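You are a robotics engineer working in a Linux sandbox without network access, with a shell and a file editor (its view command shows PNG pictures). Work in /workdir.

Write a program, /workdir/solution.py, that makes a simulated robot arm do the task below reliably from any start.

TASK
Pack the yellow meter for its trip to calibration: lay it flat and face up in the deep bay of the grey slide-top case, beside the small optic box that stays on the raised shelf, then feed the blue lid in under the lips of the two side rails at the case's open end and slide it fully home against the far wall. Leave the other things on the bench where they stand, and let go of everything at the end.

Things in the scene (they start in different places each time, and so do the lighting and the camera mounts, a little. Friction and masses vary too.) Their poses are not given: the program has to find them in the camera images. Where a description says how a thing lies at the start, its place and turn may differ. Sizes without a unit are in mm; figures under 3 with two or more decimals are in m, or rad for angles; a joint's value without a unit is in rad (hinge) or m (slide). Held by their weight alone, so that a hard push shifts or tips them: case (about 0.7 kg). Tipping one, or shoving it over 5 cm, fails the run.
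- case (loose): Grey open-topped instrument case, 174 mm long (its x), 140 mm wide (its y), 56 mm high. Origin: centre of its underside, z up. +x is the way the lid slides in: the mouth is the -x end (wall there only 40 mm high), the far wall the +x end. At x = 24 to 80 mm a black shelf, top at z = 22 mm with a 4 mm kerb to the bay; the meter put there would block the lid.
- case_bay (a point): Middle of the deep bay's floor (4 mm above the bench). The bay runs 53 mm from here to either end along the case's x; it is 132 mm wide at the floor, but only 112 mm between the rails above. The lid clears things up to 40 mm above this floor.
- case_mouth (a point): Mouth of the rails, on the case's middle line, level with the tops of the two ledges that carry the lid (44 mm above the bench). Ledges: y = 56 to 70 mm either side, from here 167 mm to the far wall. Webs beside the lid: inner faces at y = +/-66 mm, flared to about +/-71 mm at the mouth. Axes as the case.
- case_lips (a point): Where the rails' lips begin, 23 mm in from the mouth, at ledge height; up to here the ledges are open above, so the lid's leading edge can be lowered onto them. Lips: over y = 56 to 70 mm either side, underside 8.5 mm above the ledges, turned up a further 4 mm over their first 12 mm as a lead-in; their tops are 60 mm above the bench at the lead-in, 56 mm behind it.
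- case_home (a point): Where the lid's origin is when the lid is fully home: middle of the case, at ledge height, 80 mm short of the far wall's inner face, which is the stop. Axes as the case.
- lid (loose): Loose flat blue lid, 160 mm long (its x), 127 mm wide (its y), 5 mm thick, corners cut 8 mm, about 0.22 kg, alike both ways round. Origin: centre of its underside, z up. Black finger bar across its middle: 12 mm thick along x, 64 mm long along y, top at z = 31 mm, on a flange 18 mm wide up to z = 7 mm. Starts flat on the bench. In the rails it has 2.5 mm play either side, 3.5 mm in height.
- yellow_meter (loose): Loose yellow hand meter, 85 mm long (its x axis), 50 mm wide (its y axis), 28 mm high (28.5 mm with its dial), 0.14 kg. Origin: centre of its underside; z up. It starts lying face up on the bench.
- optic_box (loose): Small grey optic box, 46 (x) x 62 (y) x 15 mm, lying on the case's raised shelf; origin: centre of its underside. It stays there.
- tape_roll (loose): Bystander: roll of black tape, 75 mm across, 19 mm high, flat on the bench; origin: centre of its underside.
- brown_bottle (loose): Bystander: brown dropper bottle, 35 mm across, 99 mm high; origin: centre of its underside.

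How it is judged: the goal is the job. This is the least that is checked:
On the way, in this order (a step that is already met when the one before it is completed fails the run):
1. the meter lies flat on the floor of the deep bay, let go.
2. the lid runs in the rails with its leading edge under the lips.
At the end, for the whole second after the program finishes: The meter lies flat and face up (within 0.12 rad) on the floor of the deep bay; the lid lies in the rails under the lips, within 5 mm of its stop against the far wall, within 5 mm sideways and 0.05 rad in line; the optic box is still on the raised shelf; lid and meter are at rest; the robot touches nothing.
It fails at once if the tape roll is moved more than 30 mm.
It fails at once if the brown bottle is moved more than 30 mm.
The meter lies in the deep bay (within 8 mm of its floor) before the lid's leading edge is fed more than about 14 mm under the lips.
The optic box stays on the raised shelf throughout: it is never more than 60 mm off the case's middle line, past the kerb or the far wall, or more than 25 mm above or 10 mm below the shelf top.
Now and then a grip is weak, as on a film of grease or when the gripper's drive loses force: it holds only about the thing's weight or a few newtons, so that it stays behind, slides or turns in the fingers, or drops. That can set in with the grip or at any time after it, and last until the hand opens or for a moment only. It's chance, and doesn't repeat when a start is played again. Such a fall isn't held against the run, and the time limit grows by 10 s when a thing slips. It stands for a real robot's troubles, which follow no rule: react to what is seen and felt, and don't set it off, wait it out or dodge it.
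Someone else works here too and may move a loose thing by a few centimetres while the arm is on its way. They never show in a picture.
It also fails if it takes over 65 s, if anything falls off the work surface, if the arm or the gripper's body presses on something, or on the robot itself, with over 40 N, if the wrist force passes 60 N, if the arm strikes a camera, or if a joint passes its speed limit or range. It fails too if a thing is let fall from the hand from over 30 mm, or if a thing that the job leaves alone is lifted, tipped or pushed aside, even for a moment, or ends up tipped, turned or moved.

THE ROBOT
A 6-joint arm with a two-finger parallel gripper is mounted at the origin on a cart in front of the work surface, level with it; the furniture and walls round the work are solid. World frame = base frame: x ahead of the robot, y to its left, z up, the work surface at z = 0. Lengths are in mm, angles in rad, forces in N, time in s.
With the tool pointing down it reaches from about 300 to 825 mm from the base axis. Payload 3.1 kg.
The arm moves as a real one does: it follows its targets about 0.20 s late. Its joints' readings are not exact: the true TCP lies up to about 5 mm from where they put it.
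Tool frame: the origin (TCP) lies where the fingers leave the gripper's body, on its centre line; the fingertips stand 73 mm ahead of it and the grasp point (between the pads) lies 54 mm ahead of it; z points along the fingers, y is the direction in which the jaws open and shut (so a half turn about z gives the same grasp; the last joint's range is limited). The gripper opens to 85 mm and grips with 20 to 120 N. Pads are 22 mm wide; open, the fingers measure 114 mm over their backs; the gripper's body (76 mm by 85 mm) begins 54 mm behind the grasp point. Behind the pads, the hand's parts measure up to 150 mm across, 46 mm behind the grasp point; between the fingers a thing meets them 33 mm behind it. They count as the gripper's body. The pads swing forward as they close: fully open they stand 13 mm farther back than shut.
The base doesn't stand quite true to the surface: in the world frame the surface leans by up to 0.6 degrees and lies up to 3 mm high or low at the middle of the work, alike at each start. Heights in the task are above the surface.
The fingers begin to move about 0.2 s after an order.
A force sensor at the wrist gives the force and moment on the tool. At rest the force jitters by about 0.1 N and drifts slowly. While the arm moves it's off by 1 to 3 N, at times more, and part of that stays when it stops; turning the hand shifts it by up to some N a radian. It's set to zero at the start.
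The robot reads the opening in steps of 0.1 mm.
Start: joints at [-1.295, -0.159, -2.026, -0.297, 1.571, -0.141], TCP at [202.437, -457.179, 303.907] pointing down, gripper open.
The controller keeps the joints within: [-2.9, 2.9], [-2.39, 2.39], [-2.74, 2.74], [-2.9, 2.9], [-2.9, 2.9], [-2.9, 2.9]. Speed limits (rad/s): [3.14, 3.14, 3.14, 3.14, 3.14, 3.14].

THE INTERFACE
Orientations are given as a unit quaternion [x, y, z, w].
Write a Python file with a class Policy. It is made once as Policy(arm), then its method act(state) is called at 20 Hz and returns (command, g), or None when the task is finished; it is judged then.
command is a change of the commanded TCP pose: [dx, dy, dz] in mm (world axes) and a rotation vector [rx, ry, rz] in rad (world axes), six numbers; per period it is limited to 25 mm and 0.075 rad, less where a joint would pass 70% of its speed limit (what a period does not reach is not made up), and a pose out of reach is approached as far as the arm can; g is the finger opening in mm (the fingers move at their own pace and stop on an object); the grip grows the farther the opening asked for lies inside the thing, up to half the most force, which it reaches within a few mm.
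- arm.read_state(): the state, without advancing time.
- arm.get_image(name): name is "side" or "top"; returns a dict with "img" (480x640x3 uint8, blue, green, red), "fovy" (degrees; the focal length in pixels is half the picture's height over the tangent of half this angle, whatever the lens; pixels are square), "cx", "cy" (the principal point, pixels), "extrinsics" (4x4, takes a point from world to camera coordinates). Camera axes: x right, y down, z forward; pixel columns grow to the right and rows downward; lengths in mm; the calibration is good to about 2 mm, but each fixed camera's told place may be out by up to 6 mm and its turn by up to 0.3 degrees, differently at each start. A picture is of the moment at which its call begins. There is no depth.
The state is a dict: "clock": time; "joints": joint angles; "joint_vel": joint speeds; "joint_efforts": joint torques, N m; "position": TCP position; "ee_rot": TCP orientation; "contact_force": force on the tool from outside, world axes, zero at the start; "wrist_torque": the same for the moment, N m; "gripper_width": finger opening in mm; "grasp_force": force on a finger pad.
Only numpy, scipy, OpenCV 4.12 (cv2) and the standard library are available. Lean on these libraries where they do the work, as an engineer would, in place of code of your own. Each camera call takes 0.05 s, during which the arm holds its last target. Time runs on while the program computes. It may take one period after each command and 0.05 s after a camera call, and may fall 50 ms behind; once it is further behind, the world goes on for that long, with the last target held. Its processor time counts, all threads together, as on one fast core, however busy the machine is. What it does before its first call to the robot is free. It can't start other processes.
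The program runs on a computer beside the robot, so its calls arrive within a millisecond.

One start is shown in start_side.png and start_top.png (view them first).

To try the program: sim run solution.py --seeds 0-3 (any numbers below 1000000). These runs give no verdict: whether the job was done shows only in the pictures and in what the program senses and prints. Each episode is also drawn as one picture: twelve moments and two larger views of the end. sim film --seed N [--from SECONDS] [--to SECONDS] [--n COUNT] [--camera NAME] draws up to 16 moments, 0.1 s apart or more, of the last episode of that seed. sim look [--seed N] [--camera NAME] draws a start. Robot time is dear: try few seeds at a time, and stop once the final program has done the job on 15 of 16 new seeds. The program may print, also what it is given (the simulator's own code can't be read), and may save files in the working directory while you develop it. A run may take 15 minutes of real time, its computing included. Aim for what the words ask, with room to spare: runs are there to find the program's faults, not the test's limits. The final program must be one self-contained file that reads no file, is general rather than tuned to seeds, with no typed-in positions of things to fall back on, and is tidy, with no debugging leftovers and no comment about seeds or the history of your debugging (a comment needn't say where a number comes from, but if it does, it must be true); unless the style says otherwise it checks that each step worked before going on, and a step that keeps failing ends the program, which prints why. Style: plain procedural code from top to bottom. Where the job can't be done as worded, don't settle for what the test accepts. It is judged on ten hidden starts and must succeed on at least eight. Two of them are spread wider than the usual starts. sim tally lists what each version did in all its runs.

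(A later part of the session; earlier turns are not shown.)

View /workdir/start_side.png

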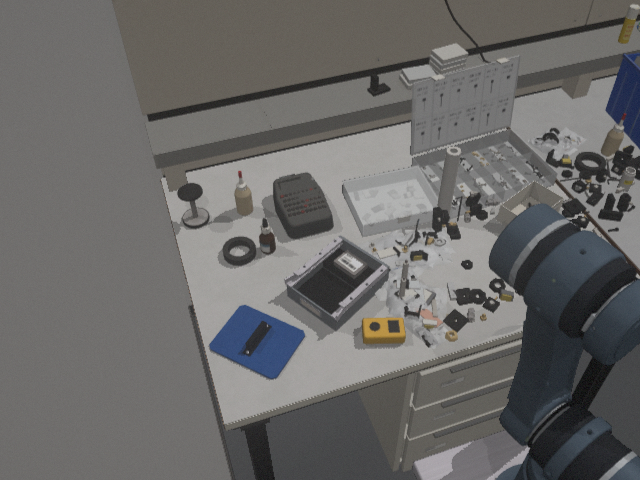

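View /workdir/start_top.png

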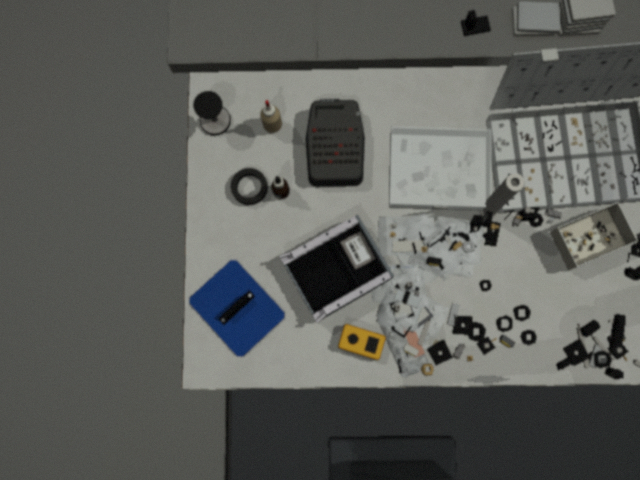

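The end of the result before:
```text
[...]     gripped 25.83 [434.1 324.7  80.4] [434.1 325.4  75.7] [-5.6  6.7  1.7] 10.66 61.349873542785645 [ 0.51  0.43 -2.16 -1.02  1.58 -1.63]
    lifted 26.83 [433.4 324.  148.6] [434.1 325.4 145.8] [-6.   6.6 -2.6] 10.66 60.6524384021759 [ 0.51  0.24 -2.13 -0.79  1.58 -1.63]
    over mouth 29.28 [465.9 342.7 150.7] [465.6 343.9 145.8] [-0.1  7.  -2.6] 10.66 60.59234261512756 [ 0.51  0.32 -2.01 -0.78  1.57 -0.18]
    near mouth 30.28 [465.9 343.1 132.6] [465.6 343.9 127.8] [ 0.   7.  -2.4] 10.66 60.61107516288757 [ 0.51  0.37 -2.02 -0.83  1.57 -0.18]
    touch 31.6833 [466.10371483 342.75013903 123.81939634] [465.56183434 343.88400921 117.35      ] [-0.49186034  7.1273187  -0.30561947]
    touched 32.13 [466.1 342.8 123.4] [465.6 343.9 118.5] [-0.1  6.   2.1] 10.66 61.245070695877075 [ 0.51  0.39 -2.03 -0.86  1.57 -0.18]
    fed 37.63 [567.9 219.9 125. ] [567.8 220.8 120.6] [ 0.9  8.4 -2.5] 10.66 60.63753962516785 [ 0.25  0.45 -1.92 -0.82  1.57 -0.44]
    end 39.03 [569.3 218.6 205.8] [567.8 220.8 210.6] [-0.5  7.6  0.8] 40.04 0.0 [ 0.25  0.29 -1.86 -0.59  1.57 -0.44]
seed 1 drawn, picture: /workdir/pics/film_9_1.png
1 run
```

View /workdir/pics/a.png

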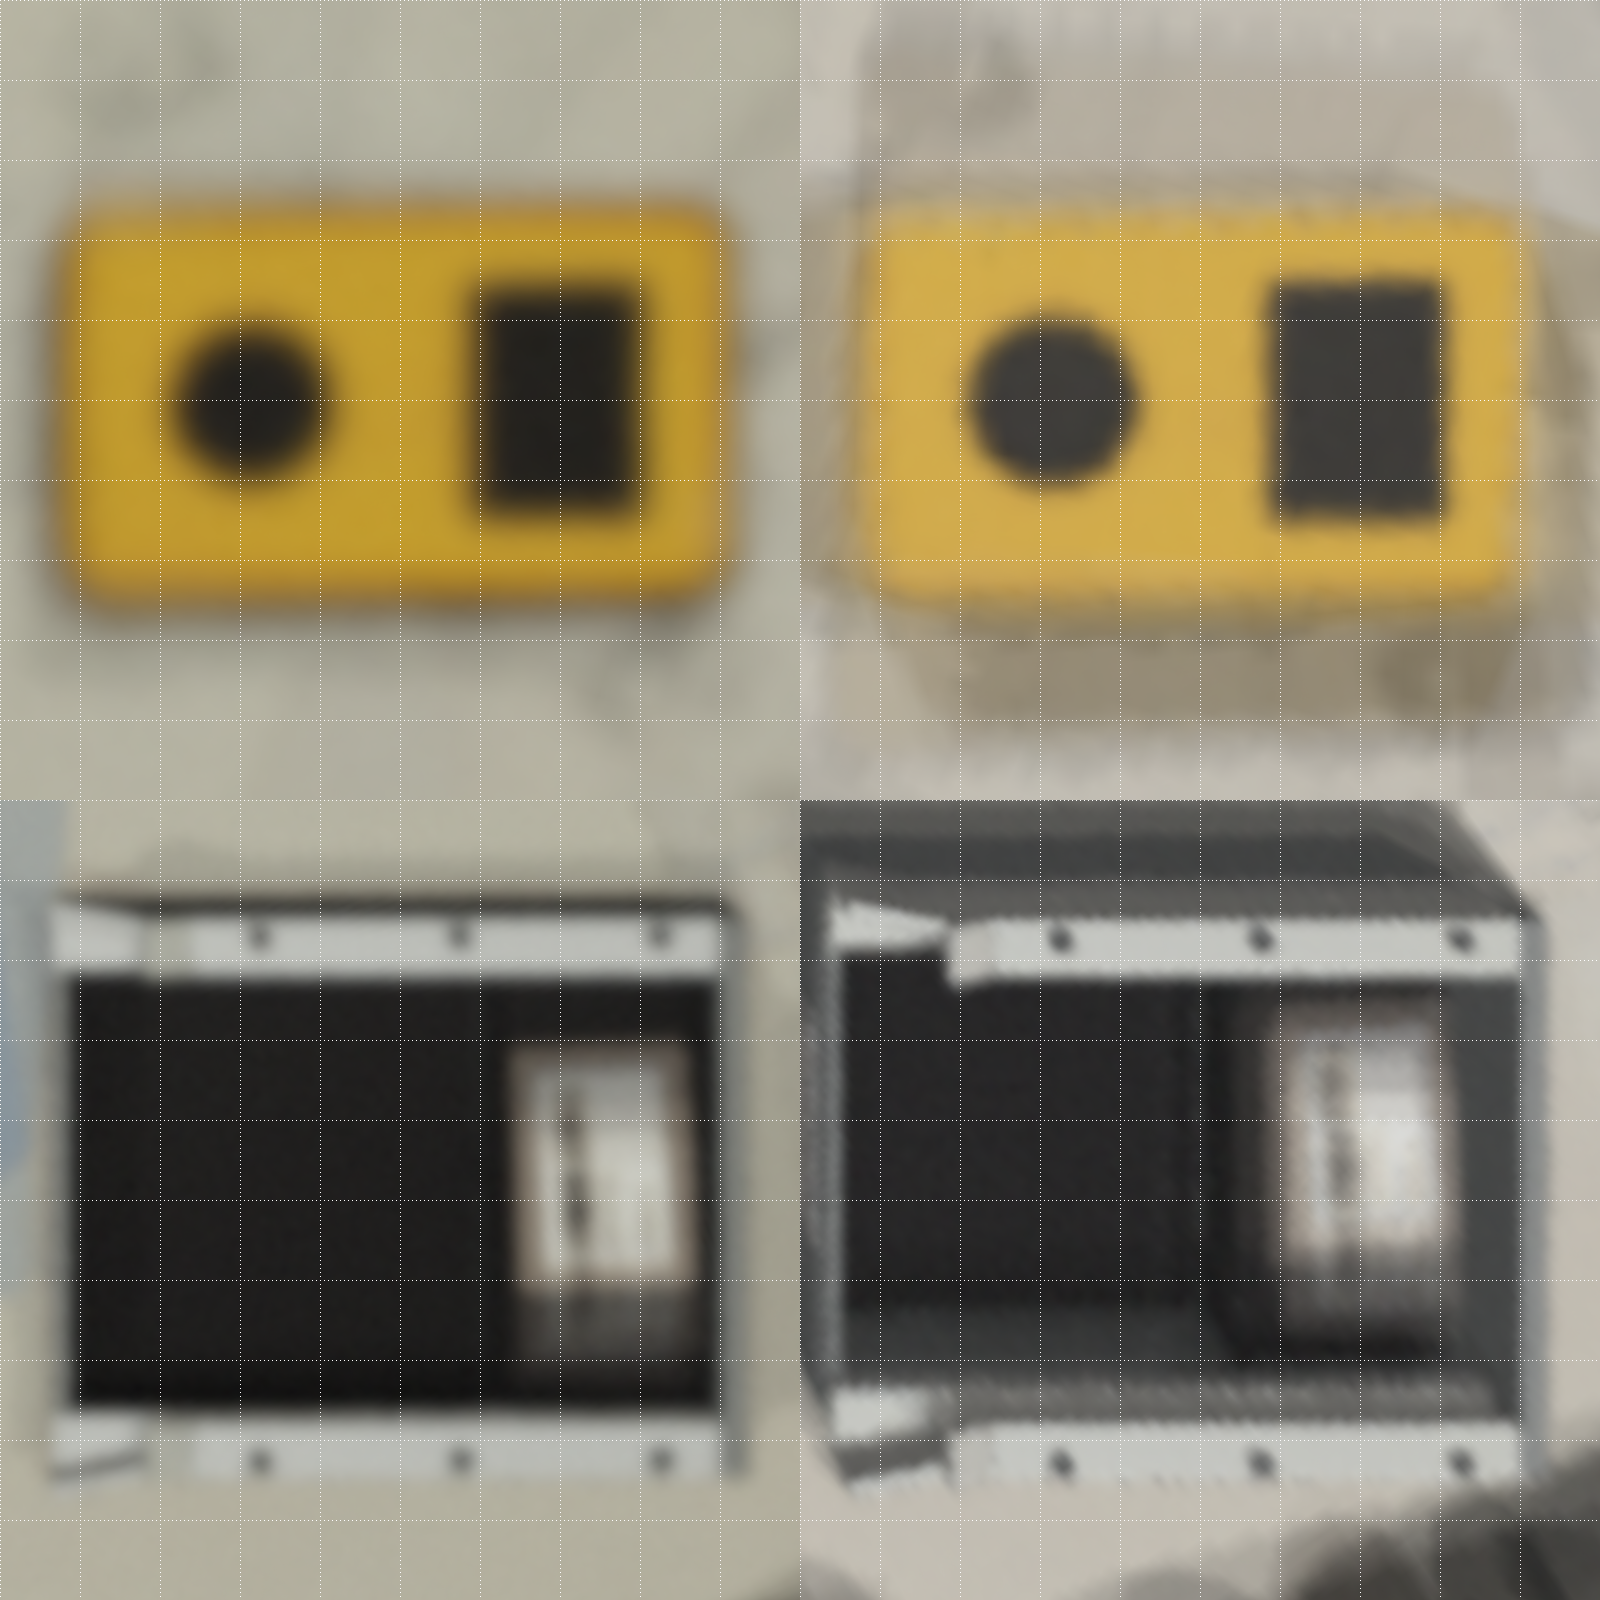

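View /workdir/pics/film_9_1.png

```bash
cd /workdir; cat > l1.py <<'E'
import pickle,numpy as np,cv2
np.set_printoptions(suppress=True,linewidth=200)
log,shots=pickle.load(open('data/ex1.pkl','rb'))
for a,b,k in((8.6,11.1,2),(11.1,14,3),(16.1,16.9,1),(23.3,24.1,1),(24.7,25.9,2),(31.2,32.3,1),(33,37.7,3)):
  print()
  for l in [l for l in log if a<l['clock']<b][::k]: print('%.2f'%l['clock'],l['position'].round(1),l['cmd'].round(1),l['contact_force'].round(1),l['wrist_torque'].round(2),round(l['gripper_width'],1),round(l['grasp_force'],1))
from scipy.spatial.transform import Rotation as R
for n,s,*_ in shots: print(n,R.from_quat(s['ee_rot']).as_matrix()[:,2].round(4))
S=[s for s in shots if s[0] in('over meter','near meter','lifted','over bay','over lid','near lid','near mouth','fed','end')]
t=[np.vstack([cv2.resize(s[2]['img'][170:400,180:430],None,fx=1.5,fy=1.5),cv2.resize(s[3]['img'][170:400,190:440],None,fx=1.5,fy=1.5)]) for s in S]
cv2.imwrite('pics/a.png',np.vstack([np.hstack(t[:5]),np.hstack(t[5:10])]))
E
python3 l1.py
```

View /workdir/pics/a.png

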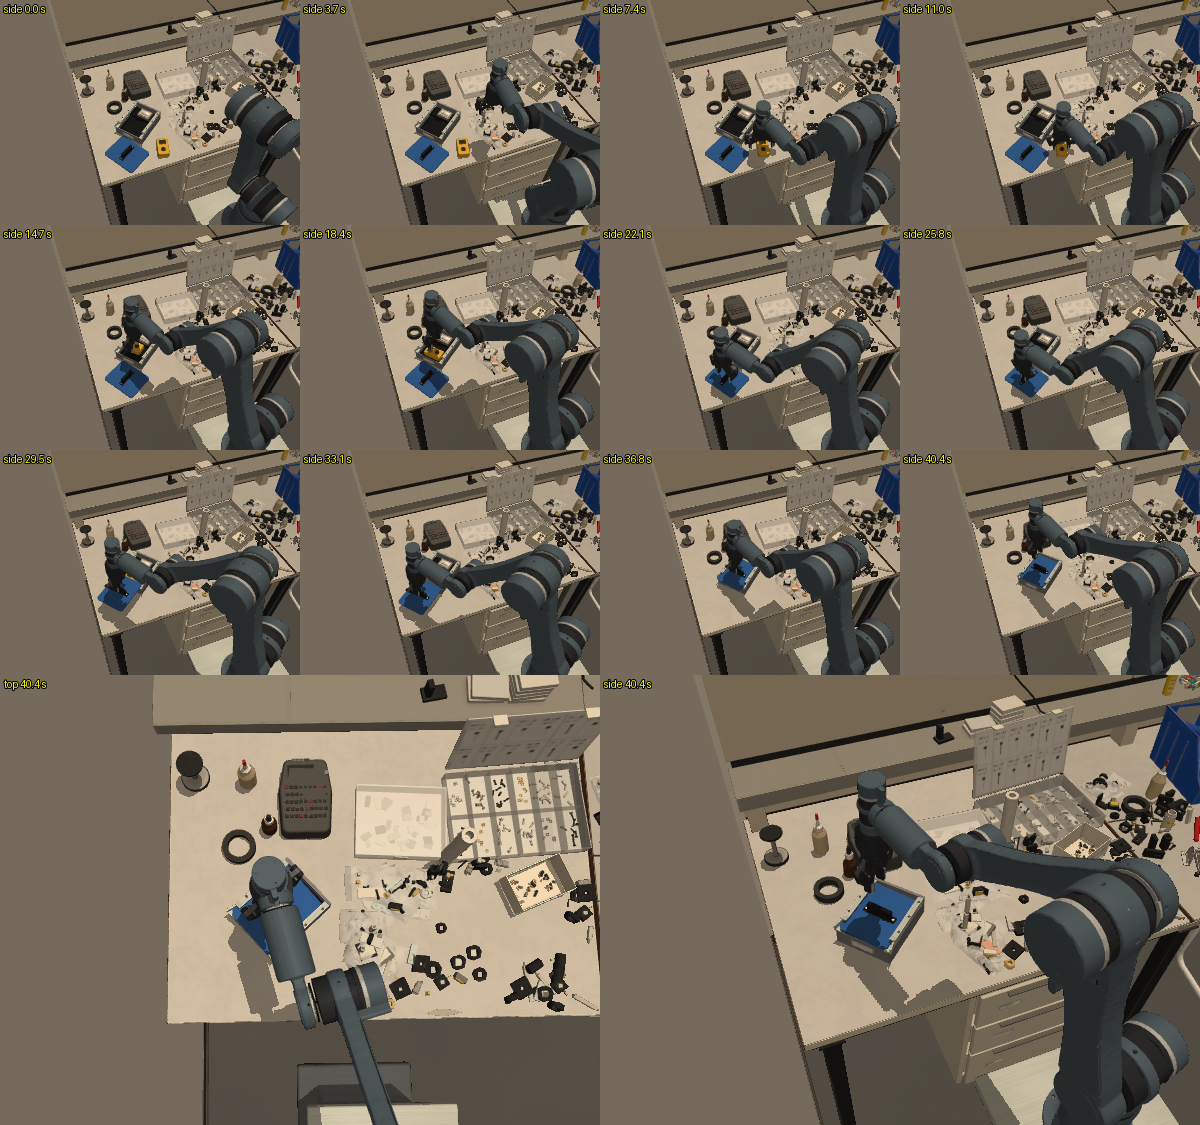

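```text

8.63 [402.7 168.5  62.7] [403.1 169.7  55. ] [1.5 3.6 0.3] [0.02 0.   0.06] 85.0 0.0
8.73 [402.6 168.5  61.1] [403.1 169.7  53.5] [1.8 3.4 0.1] [ 0.02 -0.    0.06] 85.0 0.0
8.83 [402.5 168.4  59.5] [403.1 169.7  52. ] [1.7 3.3 0.3] [ 0.02 -0.01  0.06] 85.0 0.0
8.93 [402.5 168.5  58.6] [403.1 169.7  53.5] [-12.7   0.9  20.4] [-0.72  2.7  -0.02] 85.0 10.3
9.03 [402.4 168.7  58.4] [403.1 169.7  53.5] [-30.4  -4.2  40.3] [-1.46  5.85 -0.08] 85.0 20.1
9.13 [402.4 168.7  58.4] [403.1 169.7  53.5] [-29.6  -4.5  38.9] [-1.39  5.65 -0.09] 85.0 19.4
9.23 [402.4 168.7  58.4] [403.1 169.7  53.5] [-29.4  -4.5  38.8] [-1.39  5.61 -0.07] 85.0 19.3
9.33 [402.4 168.7  58.4] [403.1 169.7  53.5] [-29.3  -4.5  38.8] [-1.37  5.61 -0.07] 85.0 19.3
9.53 [402.4 168.7  58.4] [403.1 169.7  56.1] [-29.4  -4.6  38.8] [-1.38  5.6  -0.08] 85.0 19.3
9.63 [402.4 168.7  58.5] [403.1 169.7  62.5] [-26.5  -3.8  33.3] [-1.22  5.1  -0.06] 85.0 16.5
9.73 [402.4 168.4  59.2] [403.1 169.7  68.9] [1.8 3.3 0.1] [0.01 0.   0.07] 85.0 0.0
9.83 [402.6 168.1  63.5] [403.1 169.7  71.5] [2.  3.3 0.1] [ 0.04 -0.    0.07] 85.0 0.0
9.93 [403.  168.4  69.4] [403.1 169.7  71.5] [1.9 3.6 0.1] [0.04 0.01 0.06] 85.0 0.0
10.03 [403.2 168.6  73.3] [403.1 169.7  71.5] [1.8 3.5 0.2] [0.03 0.02 0.07] 85.0 0.0
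10.13 [403.2 168.7  74.9] [403.1 169.7  71.5] [1.7 3.4 0.2] [0.03 0.01 0.06] 85.0 0.0
10.23 [403.2 168.8  75.5] [403.1 169.7  71.5] [1.8 3.3 0.2] [0.02 0.01 0.07] 85.0 0.0
10.33 [403.2 168.8  75.8] [403.1 169.7  71.5] [ 1.8  3.4 -0. ] [0.02 0.01 0.07] 79.4 0.0
10.43 [403.2 168.9  75.9] [403.1 169.7  71.5] [1.8 3.4 0.2] [0.02 0.01 0.06] 65.8 0.0
10.53 [403.5 167.9  76. ] [403.1 169.7  71.5] [1.7 3.  0.4] [-0.07  0.04  0.08] 51.1 0.2
10.63 [403.7 168.1  76.4] [403.1 169.7  71.5] [1.4 4.3 6.7] [0.02 0.07 0.09] 48.7 67.0
10.73 [403.7 168.1  76.4] [403.1 169.7  71.5] [2.1 3.5 3. ] [-0.06 -0.06  0.07] 48.7 66.2
10.83 [403.7 168.1  76.4] [403.1 169.7  71.5] [1.4 2.7 3.5] [-0.24  0.09  0.08] 48.7 66.2
10.93 [403.7 168.1  76.4] [403.1 169.7  71.5] [1.  2.6 4.1] [-0.28  0.16  0.06] 48.7 66.2
11.03 [403.7 168.1  76.4] [403.1 169.7  71.5] [1.  2.7 4.3] [-0.28  0.17  0.05] 48.7 66.2

11.23 [403.7 168.1  76.4] [403.1 169.7  82.5] [0.9 2.5 4.4] [-0.29  0.18  0.06] 48.7 66.2
11.38 [402.8 167.2  80.1] [403.1 169.7 123.4] [ 1.6  3.6 -2.6] [0.04 0.02 0.07] 48.7 65.6
11.53 [401.8 166.7 104.4] [403.1 169.7 146.5] [ 1.2  2.8 -2.3] [0.05 0.04 0.07] 48.7 65.6
11.68 [403.1 167.3 134.8] [403.1 169.7 146.5] [ 1.3  2.9 -0.4] [ 0.03 -0.02  0.07] 48.7 65.6
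11.83 [402.1 167.2 145.5] [403.1 169.7 146.5] [ 1.6  3.3 -0.9] [0.01 0.02 0.06] 48.7 65.6
11.98 [402.3 168.  148.8] [403.1 169.7 146.5] [ 1.9  3.1 -1.5] [0.02 0.01 0.07] 48.7 65.6
12.23 [402.8 168.8 150.3] [405.5 171.  146.5] [ 1.6  3.5 -1.5] [0.03 0.02 0.07] 48.7 65.6
12.38 [404.3 169.7 152.1] [417.8 177.8 146.5] [ 1.2  3.  -1.5] [-0.    0.07  0.07] 48.7 65.6
12.53 [412.  173.7 152.6] [438.7 189.2 146.5] [ 0.8  3.2 -1.1] [0.   0.06 0.06] 48.7 65.6
12.68 [427.8 182.1 152.7] [465.  203.6 146.5] [ 0.8  3.8 -0.8] [0.01 0.05 0.09] 48.7 65.6
12.83 [451.  194.3 153.6] [492.7 218.8 146.5] [ 1.5  4.8 -1.1] [0.02 0.04 0.08] 48.7 65.6
12.98 [477.3 208.4 153.6] [517.6 232.5 146.5] [ 1.5  4.4 -0.8] [0.03 0.03 0.09] 48.7 65.6
13.13 [503.2 222.6 153.5] [535.9 242.5 146.5] [ 1.3  7.4 -0.5] [0.05 0.   0.11] 48.7 65.6
13.28 [524.7 234.5 153.3] [544.8 247.4 146.5] [ 1.2  7.4 -1.6] [ 0.04 -0.01  0.11] 48.7 65.6
13.43 [538.6 242.2 153.1] [545.4 247.7 146.5] [ 0.1  6.9 -1.6] [ 0.05 -0.02  0.1 ] 48.7 65.6
13.58 [544.  245.5 152.6] [545.4 247.7 146.5] [-0.4  6.9 -1.5] [0.04 0.   0.11] 48.7 65.6
13.73 [545.2 246.4 151.7] [545.4 247.7 146.5] [-0.1  7.  -1.5] [0.04 0.02 0.12] 48.7 65.6
13.88 [545.5 246.6 151.3] [545.4 247.7 146.2] [-0.1  6.9 -1.5] [0.03 0.02 0.1 ] 48.7 65.6

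16.13 [545.5 246.8  83.5] [545.4 247.7  75.5] [-0.3  6.8 -1.5] [0.03 0.02 0.11] 48.7 65.6
16.18 [545.5 246.9  82.8] [545.4 247.7  74.8] [-0.3  7.2 -1.3] [0.02 0.02 0.12] 48.7 65.6
16.23 [545.5 246.8  82. ] [545.4 247.7  74. ] [-0.1  7.1 -1.4] [0.04 0.02 0.11] 48.7 65.6
16.28 [545.5 246.9  81.3] [545.4 247.7  73.3] [-0.1  7.1 -1.5] [0.03 0.02 0.12] 48.7 65.6
16.33 [545.5 246.8  80.5] [545.4 247.7  72.5] [ 0.   7.  -1.2] [0.03 0.03 0.12] 48.7 65.6
16.38 [545.5 246.8  79.8] [545.4 247.7  71.8] [ 0.   7.  -1.3] [0.02 0.01 0.1 ] 48.7 65.6
16.43 [545.8 246.9  79.5] [545.4 247.7  71. ] [-0.1  6.8  0.6] [-0.01  0.11  0.1 ] 48.7 65.8
16.48 [546.1 247.1  79.4] [545.4 247.7  73.3] [-1.8  6.2  6. ] [-0.06  0.51  0.13] 48.7 66.5
16.53 [546.4 247.3  79.4] [545.4 247.7  73.3] [-2.4  6.   9.7] [-0.12  0.74  0.13] 48.7 67.0
16.58 [546.5 247.4  79.4] [545.4 247.7  73.3] [-2.4  5.8 10.7] [-0.15  0.8   0.14] 48.7 67.1
16.63 [546.5 247.4  79.4] [545.4 247.7  73.3] [-2.2  5.9 10.3] [-0.14  0.77  0.14] 48.7 67.1
16.68 [546.5 247.4  79.4] [545.4 247.7  73.3] [-2.2  5.8 10.3] [-0.15  0.74  0.14] 48.7 67.1
16.73 [546.5 247.4  79.4] [545.4 247.7  73.3] [-2.2  5.8 10.4] [-0.16  0.74  0.13] 48.7 67.1
16.78 [546.5 247.3  79.4] [545.4 247.7  73.3] [-2.4  5.9 10.4] [-0.14  0.77  0.14] 48.7 67.1
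16.83 [546.5 247.4  79.4] [545.4 247.7  73.3] [-2.2  5.8 10.2] [-0.17  0.74  0.14] 48.7 67.1
16.88 [546.5 247.4  79.4] [545.4 247.7  73.3] [-2.2  5.8 10.3] [-0.16  0.74  0.14] 48.7 67.1

23.33 [434.1 324.7  76.1] [434.1 325.4  68. ] [-6.1  6.6  0.4] [0.02 0.04 0.08] 60.1 0.0
23.38 [434.1 324.7  75.3] [434.1 325.4  67.2] [-5.8  6.5  0.4] [0.03 0.03 0.06] 60.1 0.0
23.43 [434.1 324.7  74.5] [434.1 325.4  66.5] [-5.8  6.7  0.3] [0.02 0.02 0.06] 60.1 0.0
23.48 [434.1 324.7  73.8] [434.1 325.4  65.7] [-5.8  6.5  0.2] [0.04 0.04 0.07] 60.1 0.0
23.53 [434.1 324.7  73. ] [434.1 325.4  65. ] [-5.8  6.5  0.1] [0.04 0.03 0.07] 60.1 0.0
23.58 [434.1 324.7  72.3] [434.1 325.4  64.2] [-6.1  6.6  0.3] [0.03 0.03 0.06] 60.1 0.0
23.63 [434.1 324.7  71.5] [434.1 325.4  63.5] [-6.   6.4  0.2] [0.04 0.03 0.06] 60.1 0.0
23.68 [434.1 324.7  70.9] [434.1 325.4  65.7] [-7.8  5.6  6.1] [-0.3   0.57  0.06] 60.1 3.5
23.73 [434.5 324.9  70.9] [434.1 325.4  65.7] [-8.4  5.4 10. ] [-0.4   0.8   0.06] 60.1 5.2
23.78 [434.7 325.   70.9] [434.1 325.4  65.7] [-7.9  5.5 10.5] [-0.4   0.74  0.06] 60.1 5.2
23.83 [434.7 325.   70.9] [434.1 325.4  65.7] [-7.8  5.3  9.8] [-0.37  0.68  0.06] 60.1 4.9
23.88 [434.7 325.   70.9] [434.1 325.4  65.7] [-7.9  5.6  9.5] [-0.32  0.67  0.06] 60.1 4.7
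23.93 [434.7 325.   70.9] [434.1 325.4  65.7] [-7.9  5.5  9.1] [-0.32  0.66  0.05] 60.1 4.5
23.98 [434.7 325.   70.9] [434.1 325.4  65.7] [-7.8  5.6  9. ] [-0.33  0.63  0.06] 60.1 4.4
24.03 [434.7 325.   70.9] [434.1 325.4  65.7] [-7.7  5.5  9. ] [-0.33  0.65  0.05] 60.1 4.4
24.08 [434.7 325.   70.9] [434.1 325.4  65.7] [-7.8  5.6  9. ] [-0.32  0.65  0.05] 60.1 4.4

24.73 [433.9 324.6  76.5] [434.1 325.4  75.7] [-5.4  6.8  0.1] [0.01 0.03 0.06] 60.1 0.0
24.83 [434.  324.6  78.5] [434.1 325.4  75.7] [-5.8  6.6 -0. ] [0.03 0.04 0.06] 60.1 0.0
24.93 [434.  324.6  79.4] [434.1 325.4  75.7] [-5.7  6.6  0. ] [0.04 0.05 0.07] 60.1 0.0
25.03 [434.  324.6  79.8] [434.1 325.4  75.7] [-5.7  6.5 -0. ] [0.03 0.04 0.07] 60.1 0.0
25.13 [434.  324.6  80. ] [434.1 325.4  75.7] [-5.7  6.7 -0. ] [0.03 0.04 0.06] 46.8 0.0
25.23 [434.  324.6  80.1] [434.1 325.4  75.7] [-5.7  6.6 -0. ] [0.02 0.03 0.06] 31.7 0.0
25.33 [434.  324.6  80.2] [434.1 325.4  75.7] [-5.7  6.6  0. ] [0.02 0.03 0.07] 16.8 0.0
25.43 [434.1 324.7  80.4] [434.1 325.4  75.7] [-5.   7.2  1.6] [-0.05  0.18  0.07] 10.7 61.4
25.53 [434.1 324.7  80.4] [434.1 325.4  75.7] [-5.5  6.7  1.5] [-0.11  0.3   0.06] 10.7 61.4
25.63 [434.1 324.7  80.4] [434.1 325.4  75.7] [-5.6  6.7  1.7] [-0.11  0.29  0.07] 10.7 61.3
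25.73 [434.1 324.7  80.4] [434.1 325.4  75.7] [-5.5  6.7  1.6] [-0.13  0.29  0.06] 10.7 61.3
25.83 [434.1 324.7  80.4] [434.1 325.4  78.4] [-5.6  6.7  1.7] [-0.12  0.28  0.06] 10.7 61.3

31.23 [465.7 342.9 126.9] [465.6 343.9 120.5] [-0.2  7.1 -2.3] [0.04 0.   0.1 ] 10.7 60.6
31.28 [465.7 342.9 126.5] [465.6 343.9 120.1] [ 0.   6.9 -2.3] [0.05 0.01 0.11] 10.7 60.6
31.33 [465.7 342.9 126.1] [465.6 343.9 119.7] [-0.1  7.  -2.5] [ 0.04 -0.    0.11] 10.7 60.6
31.38 [465.7 342.9 125.7] [465.6 343.9 119.3] [-0.1  6.9 -2.3] [0.05 0.01 0.1 ] 10.7 60.6
31.43 [465.7 342.9 125.3] [465.6 343.9 118.9] [-0.1  6.9 -2.1] [ 0.03 -0.01  0.11] 10.7 60.6
31.48 [465.7 342.9 124.9] [465.6 343.9 118.5] [-0.1  7.1 -2.3] [0.04 0.   0.11] 10.7 60.6
31.53 [465.7 342.9 124.5] [465.6 343.9 118.1] [-0.   7.  -2.5] [ 0.04 -0.01  0.1 ] 10.7 60.6
31.58 [465.7 343.  124.2] [465.6 343.9 117.7] [-0.4  7.  -1.5] [-0.06  0.06  0.07] 10.7 60.8
31.63 [465.9 342.9 124.1] [465.6 343.9 117.3] [-0.2  7.3 -0.9] [-0.07  0.04  0.09] 10.7 60.8
31.68 [466.1 342.8 123.8] [465.6 343.9 118.5] [-0.5  7.1 -0.3] [-0.15  0.07  0.09] 10.7 60.9
31.73 [466.2 342.8 123.6] [465.6 343.9 118.5] [-1.   6.8  1.1] [-0.31  0.1   0.06] 10.7 61.1
31.78 [466.2 342.8 123.4] [465.6 343.9 118.5] [-0.8  7.3  1.6] [-0.31  0.11  0.05] 10.7 61.2
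31.83 [466.2 342.8 123.4] [465.6 343.9 118.5] [-0.9  7.2  1.6] [-0.32  0.11  0.04] 10.7 61.2
31.88 [466.2 342.8 123.4] [465.6 343.9 118.5] [-0.8  7.1  1.5] [-0.32  0.1   0.05] 10.7 61.2
31.93 [466.2 342.8 123.4] [465.6 343.9 118.5] [-0.7  6.8  1.6] [-0.41  0.08  0.06] 10.7 61.2
31.98 [466.2 342.8 123.4] [465.6 343.9 118.5] [-0.4  6.6  1.8] [-0.47  0.04  0.08] 10.7 61.2
32.03 [466.1 342.8 123.4] [465.6 343.9 118.5] [-0.4  6.4  1.9] [-0.52  0.02  0.08] 10.7 61.2
32.08 [466.1 342.8 123.4] [465.6 343.9 118.5] [-0.2  6.2  1.9] [-0.56  0.    0.1 ] 10.7 61.2
32.13 [466.1 342.8 123.4] [465.6 343.9 118.6] [-0.1  6.   2.1] [-0.6  -0.02  0.1 ] 10.7 61.2
32.28 [466.1 342.9 123.4] [465.6 343.9 118.8] [0.1 6.  2.2] [-0.6  -0.06  0.11] 10.7 61.3

33.03 [465.2 342.7 123.5] [465.6 343.9 120.5] [0.6 6.8 1.2] [-0.33 -0.17  0.18] 10.7 61.2
33.18 [465.2 342.7 123.8] [468.1 340.8 120.6] [0.4 6.6 0.1] [-0.25 -0.1   0.14] 10.7 61.0
33.33 [465.2 342.7 124. ] [472.  336.2 120.6] [-0.2  7.3 -0.2] [-0.08  0.01  0.12] 10.7 60.9
33.48 [465.5 342.3 124. ] [475.8 331.6 120.6] [-0.8  7.6 -0.2] [-0.06  0.11  0.06] 10.7 60.9
33.63 [469.7 336.9 124.1] [479.6 327.  120.6] [-0.1  8.3  1.9] [-0.08  0.03  0.1 ] 10.7 61.2
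33.78 [475.2 330.  124.6] [483.5 322.3 120.6] [ 0.3  7.9 -1.4] [ 0.12 -0.05  0.12] 10.7 60.8
33.93 [480.5 324.3 125.7] [487.3 317.7 120.6] [ 0.   7.6 -2.3] [ 0.22 -0.09  0.15] 10.7 60.6
34.08 [485.2 319.7 126.9] [491.1 313.1 120.6] [ 0.3  8.2 -2.5] [ 0.26 -0.1   0.15] 10.7 60.6
34.23 [489.1 314.9 126. ] [495.  308.5 120.6] [ 0.2  7.7 -2.3] [ 0.23 -0.13  0.18] 10.7 60.6
34.38 [492.9 310.3 125.4] [498.8 303.9 120.6] [ 0.3  7.7 -2.8] [ 0.24 -0.12  0.17] 10.7 60.6
34.53 [496.7 305.7 125.2] [502.6 299.3 120.6] [ 0.8  8.3 -2.4] [ 0.25 -0.14  0.19] 10.7 60.6
34.68 [500.5 301.1 125.1] [506.5 294.7 120.6] [ 0.7  7.9 -2.4] [ 0.27 -0.14  0.17] 10.7 60.6
34.83 [504.3 296.5 125. ] [510.3 290.  120.6] [ 0.4  8.  -2.6] [ 0.28 -0.16  0.17] 10.7 60.6
34.98 [508.2 291.8 125. ] [514.1 285.4 120.6] [ 0.6  8.  -2.3] [ 0.29 -0.16  0.19] 10.7 60.6
35.13 [512.  287.2 125. ] [518.  280.8 120.6] [ 0.8  8.1 -2.4] [ 0.3  -0.16  0.19] 10.7 60.6
35.28 [515.9 282.6 125. ] [521.8 276.2 120.6] [ 0.7  8.2 -2.7] [ 0.32 -0.18  0.2 ] 10.7 60.6
35.43 [519.7 277.9 125. ] [525.6 271.6 120.6] [ 0.9  8.8 -2.1] [ 0.34 -0.19  0.21] 10.7 60.6
35.58 [523.5 273.4 125. ] [529.5 267.  120.6] [ 0.4  9.  -2.4] [ 0.45 -0.15  0.27] 10.7 60.6
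35.73 [527.2 268.8 124.9] [533.3 262.3 120.6] [ 0.2  8.7 -2.5] [ 0.41 -0.07  0.28] 10.7 60.6
35.88 [531.1 264.1 124.9] [537.1 257.7 120.6] [ 0.2  8.8 -2.5] [ 0.4  -0.06  0.29] 10.7 60.6
36.03 [535.  259.4 125. ] [541.  253.1 120.6] [-0.   8.9 -2.7] [ 0.39 -0.08  0.27] 10.7 60.6
36.18 [538.9 254.7 125. ] [544.8 248.5 120.6] [ 0.1  8.7 -2.4] [ 0.38 -0.1   0.27] 10.7 60.6
36.33 [542.8 250.1 125. ] [548.6 243.9 120.6] [ 0.5  8.5 -2.7] [ 0.37 -0.12  0.28] 10.7 60.6
36.48 [546.6 245.4 125. ] [552.5 239.3 120.6] [ 0.5  8.5 -2.5] [ 0.37 -0.14  0.27] 10.7 60.6
36.63 [550.4 240.8 125. ] [556.3 234.7 120.6] [ 0.3  8.7 -2.5] [ 0.37 -0.15  0.25] 10.7 60.6
36.78 [554.2 236.3 125. ] [560.1 230.  120.6] [ 0.7  8.5 -2.8] [ 0.35 -0.13  0.25] 10.7 60.6
36.93 [558.  231.7 125. ] [564.  225.4 120.6] [ 0.5  8.8 -2.5] [ 0.33 -0.14  0.25] 10.7 60.6
37.08 [561.9 227.1 125. ] [567.8 220.8 120.6] [ 0.5  8.5 -2.4] [ 0.32 -0.16  0.24] 10.7 60.6
37.23 [565.6 222.6 125. ] [567.8 220.8 120.6] [ 0.7  8.  -2.5] [ 0.31 -0.19  0.23] 10.7 60.6
37.38 [567.4 220.4 125. ] [567.8 220.8 120.6] [ 1.   8.7 -2.5] [ 0.31 -0.19  0.23] 10.7 60.6
37.53 [567.8 220.  125. ] [567.8 220.8 120.6] [ 0.9  8.4 -2.5] [ 0.29 -0.18  0.22] 10.7 60.6
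start [-0.0021  0.0135 -0.9999]
over meter [ 0.0128 -0.0063 -0.9999]
near meter [ 0.0123 -0.0066 -0.9999]
touched [ 0.0156 -0.0109 -0.9998]
gripped [ 0.0131 -0.007  -0.9999]
lifted [ 0.0091 -0.0056 -0.9999]
over bay [ 0.013   0.0053 -0.9999]
in bay [ 0.0127  0.0057 -0.9999]
released [ 0.013   0.0076 -0.9999]
over lid [-0.0039  0.0125 -0.9999]
near lid [-0.0024  0.0137 -0.9999]
touched [-0.0011  0.015  -0.9999]
gripped [-0.0039  0.0135 -0.9999]
lifted [-0.0065  0.0114 -0.9999]
over mouth [ 0.0129  0.0063 -0.9999]
near mouth [ 0.013   0.0058 -0.9999]
touched [ 0.0146  0.005  -0.9999]
fed [ 0.0124  0.0055 -0.9999]
end [ 0.0104  0.0049 -0.9999]
```

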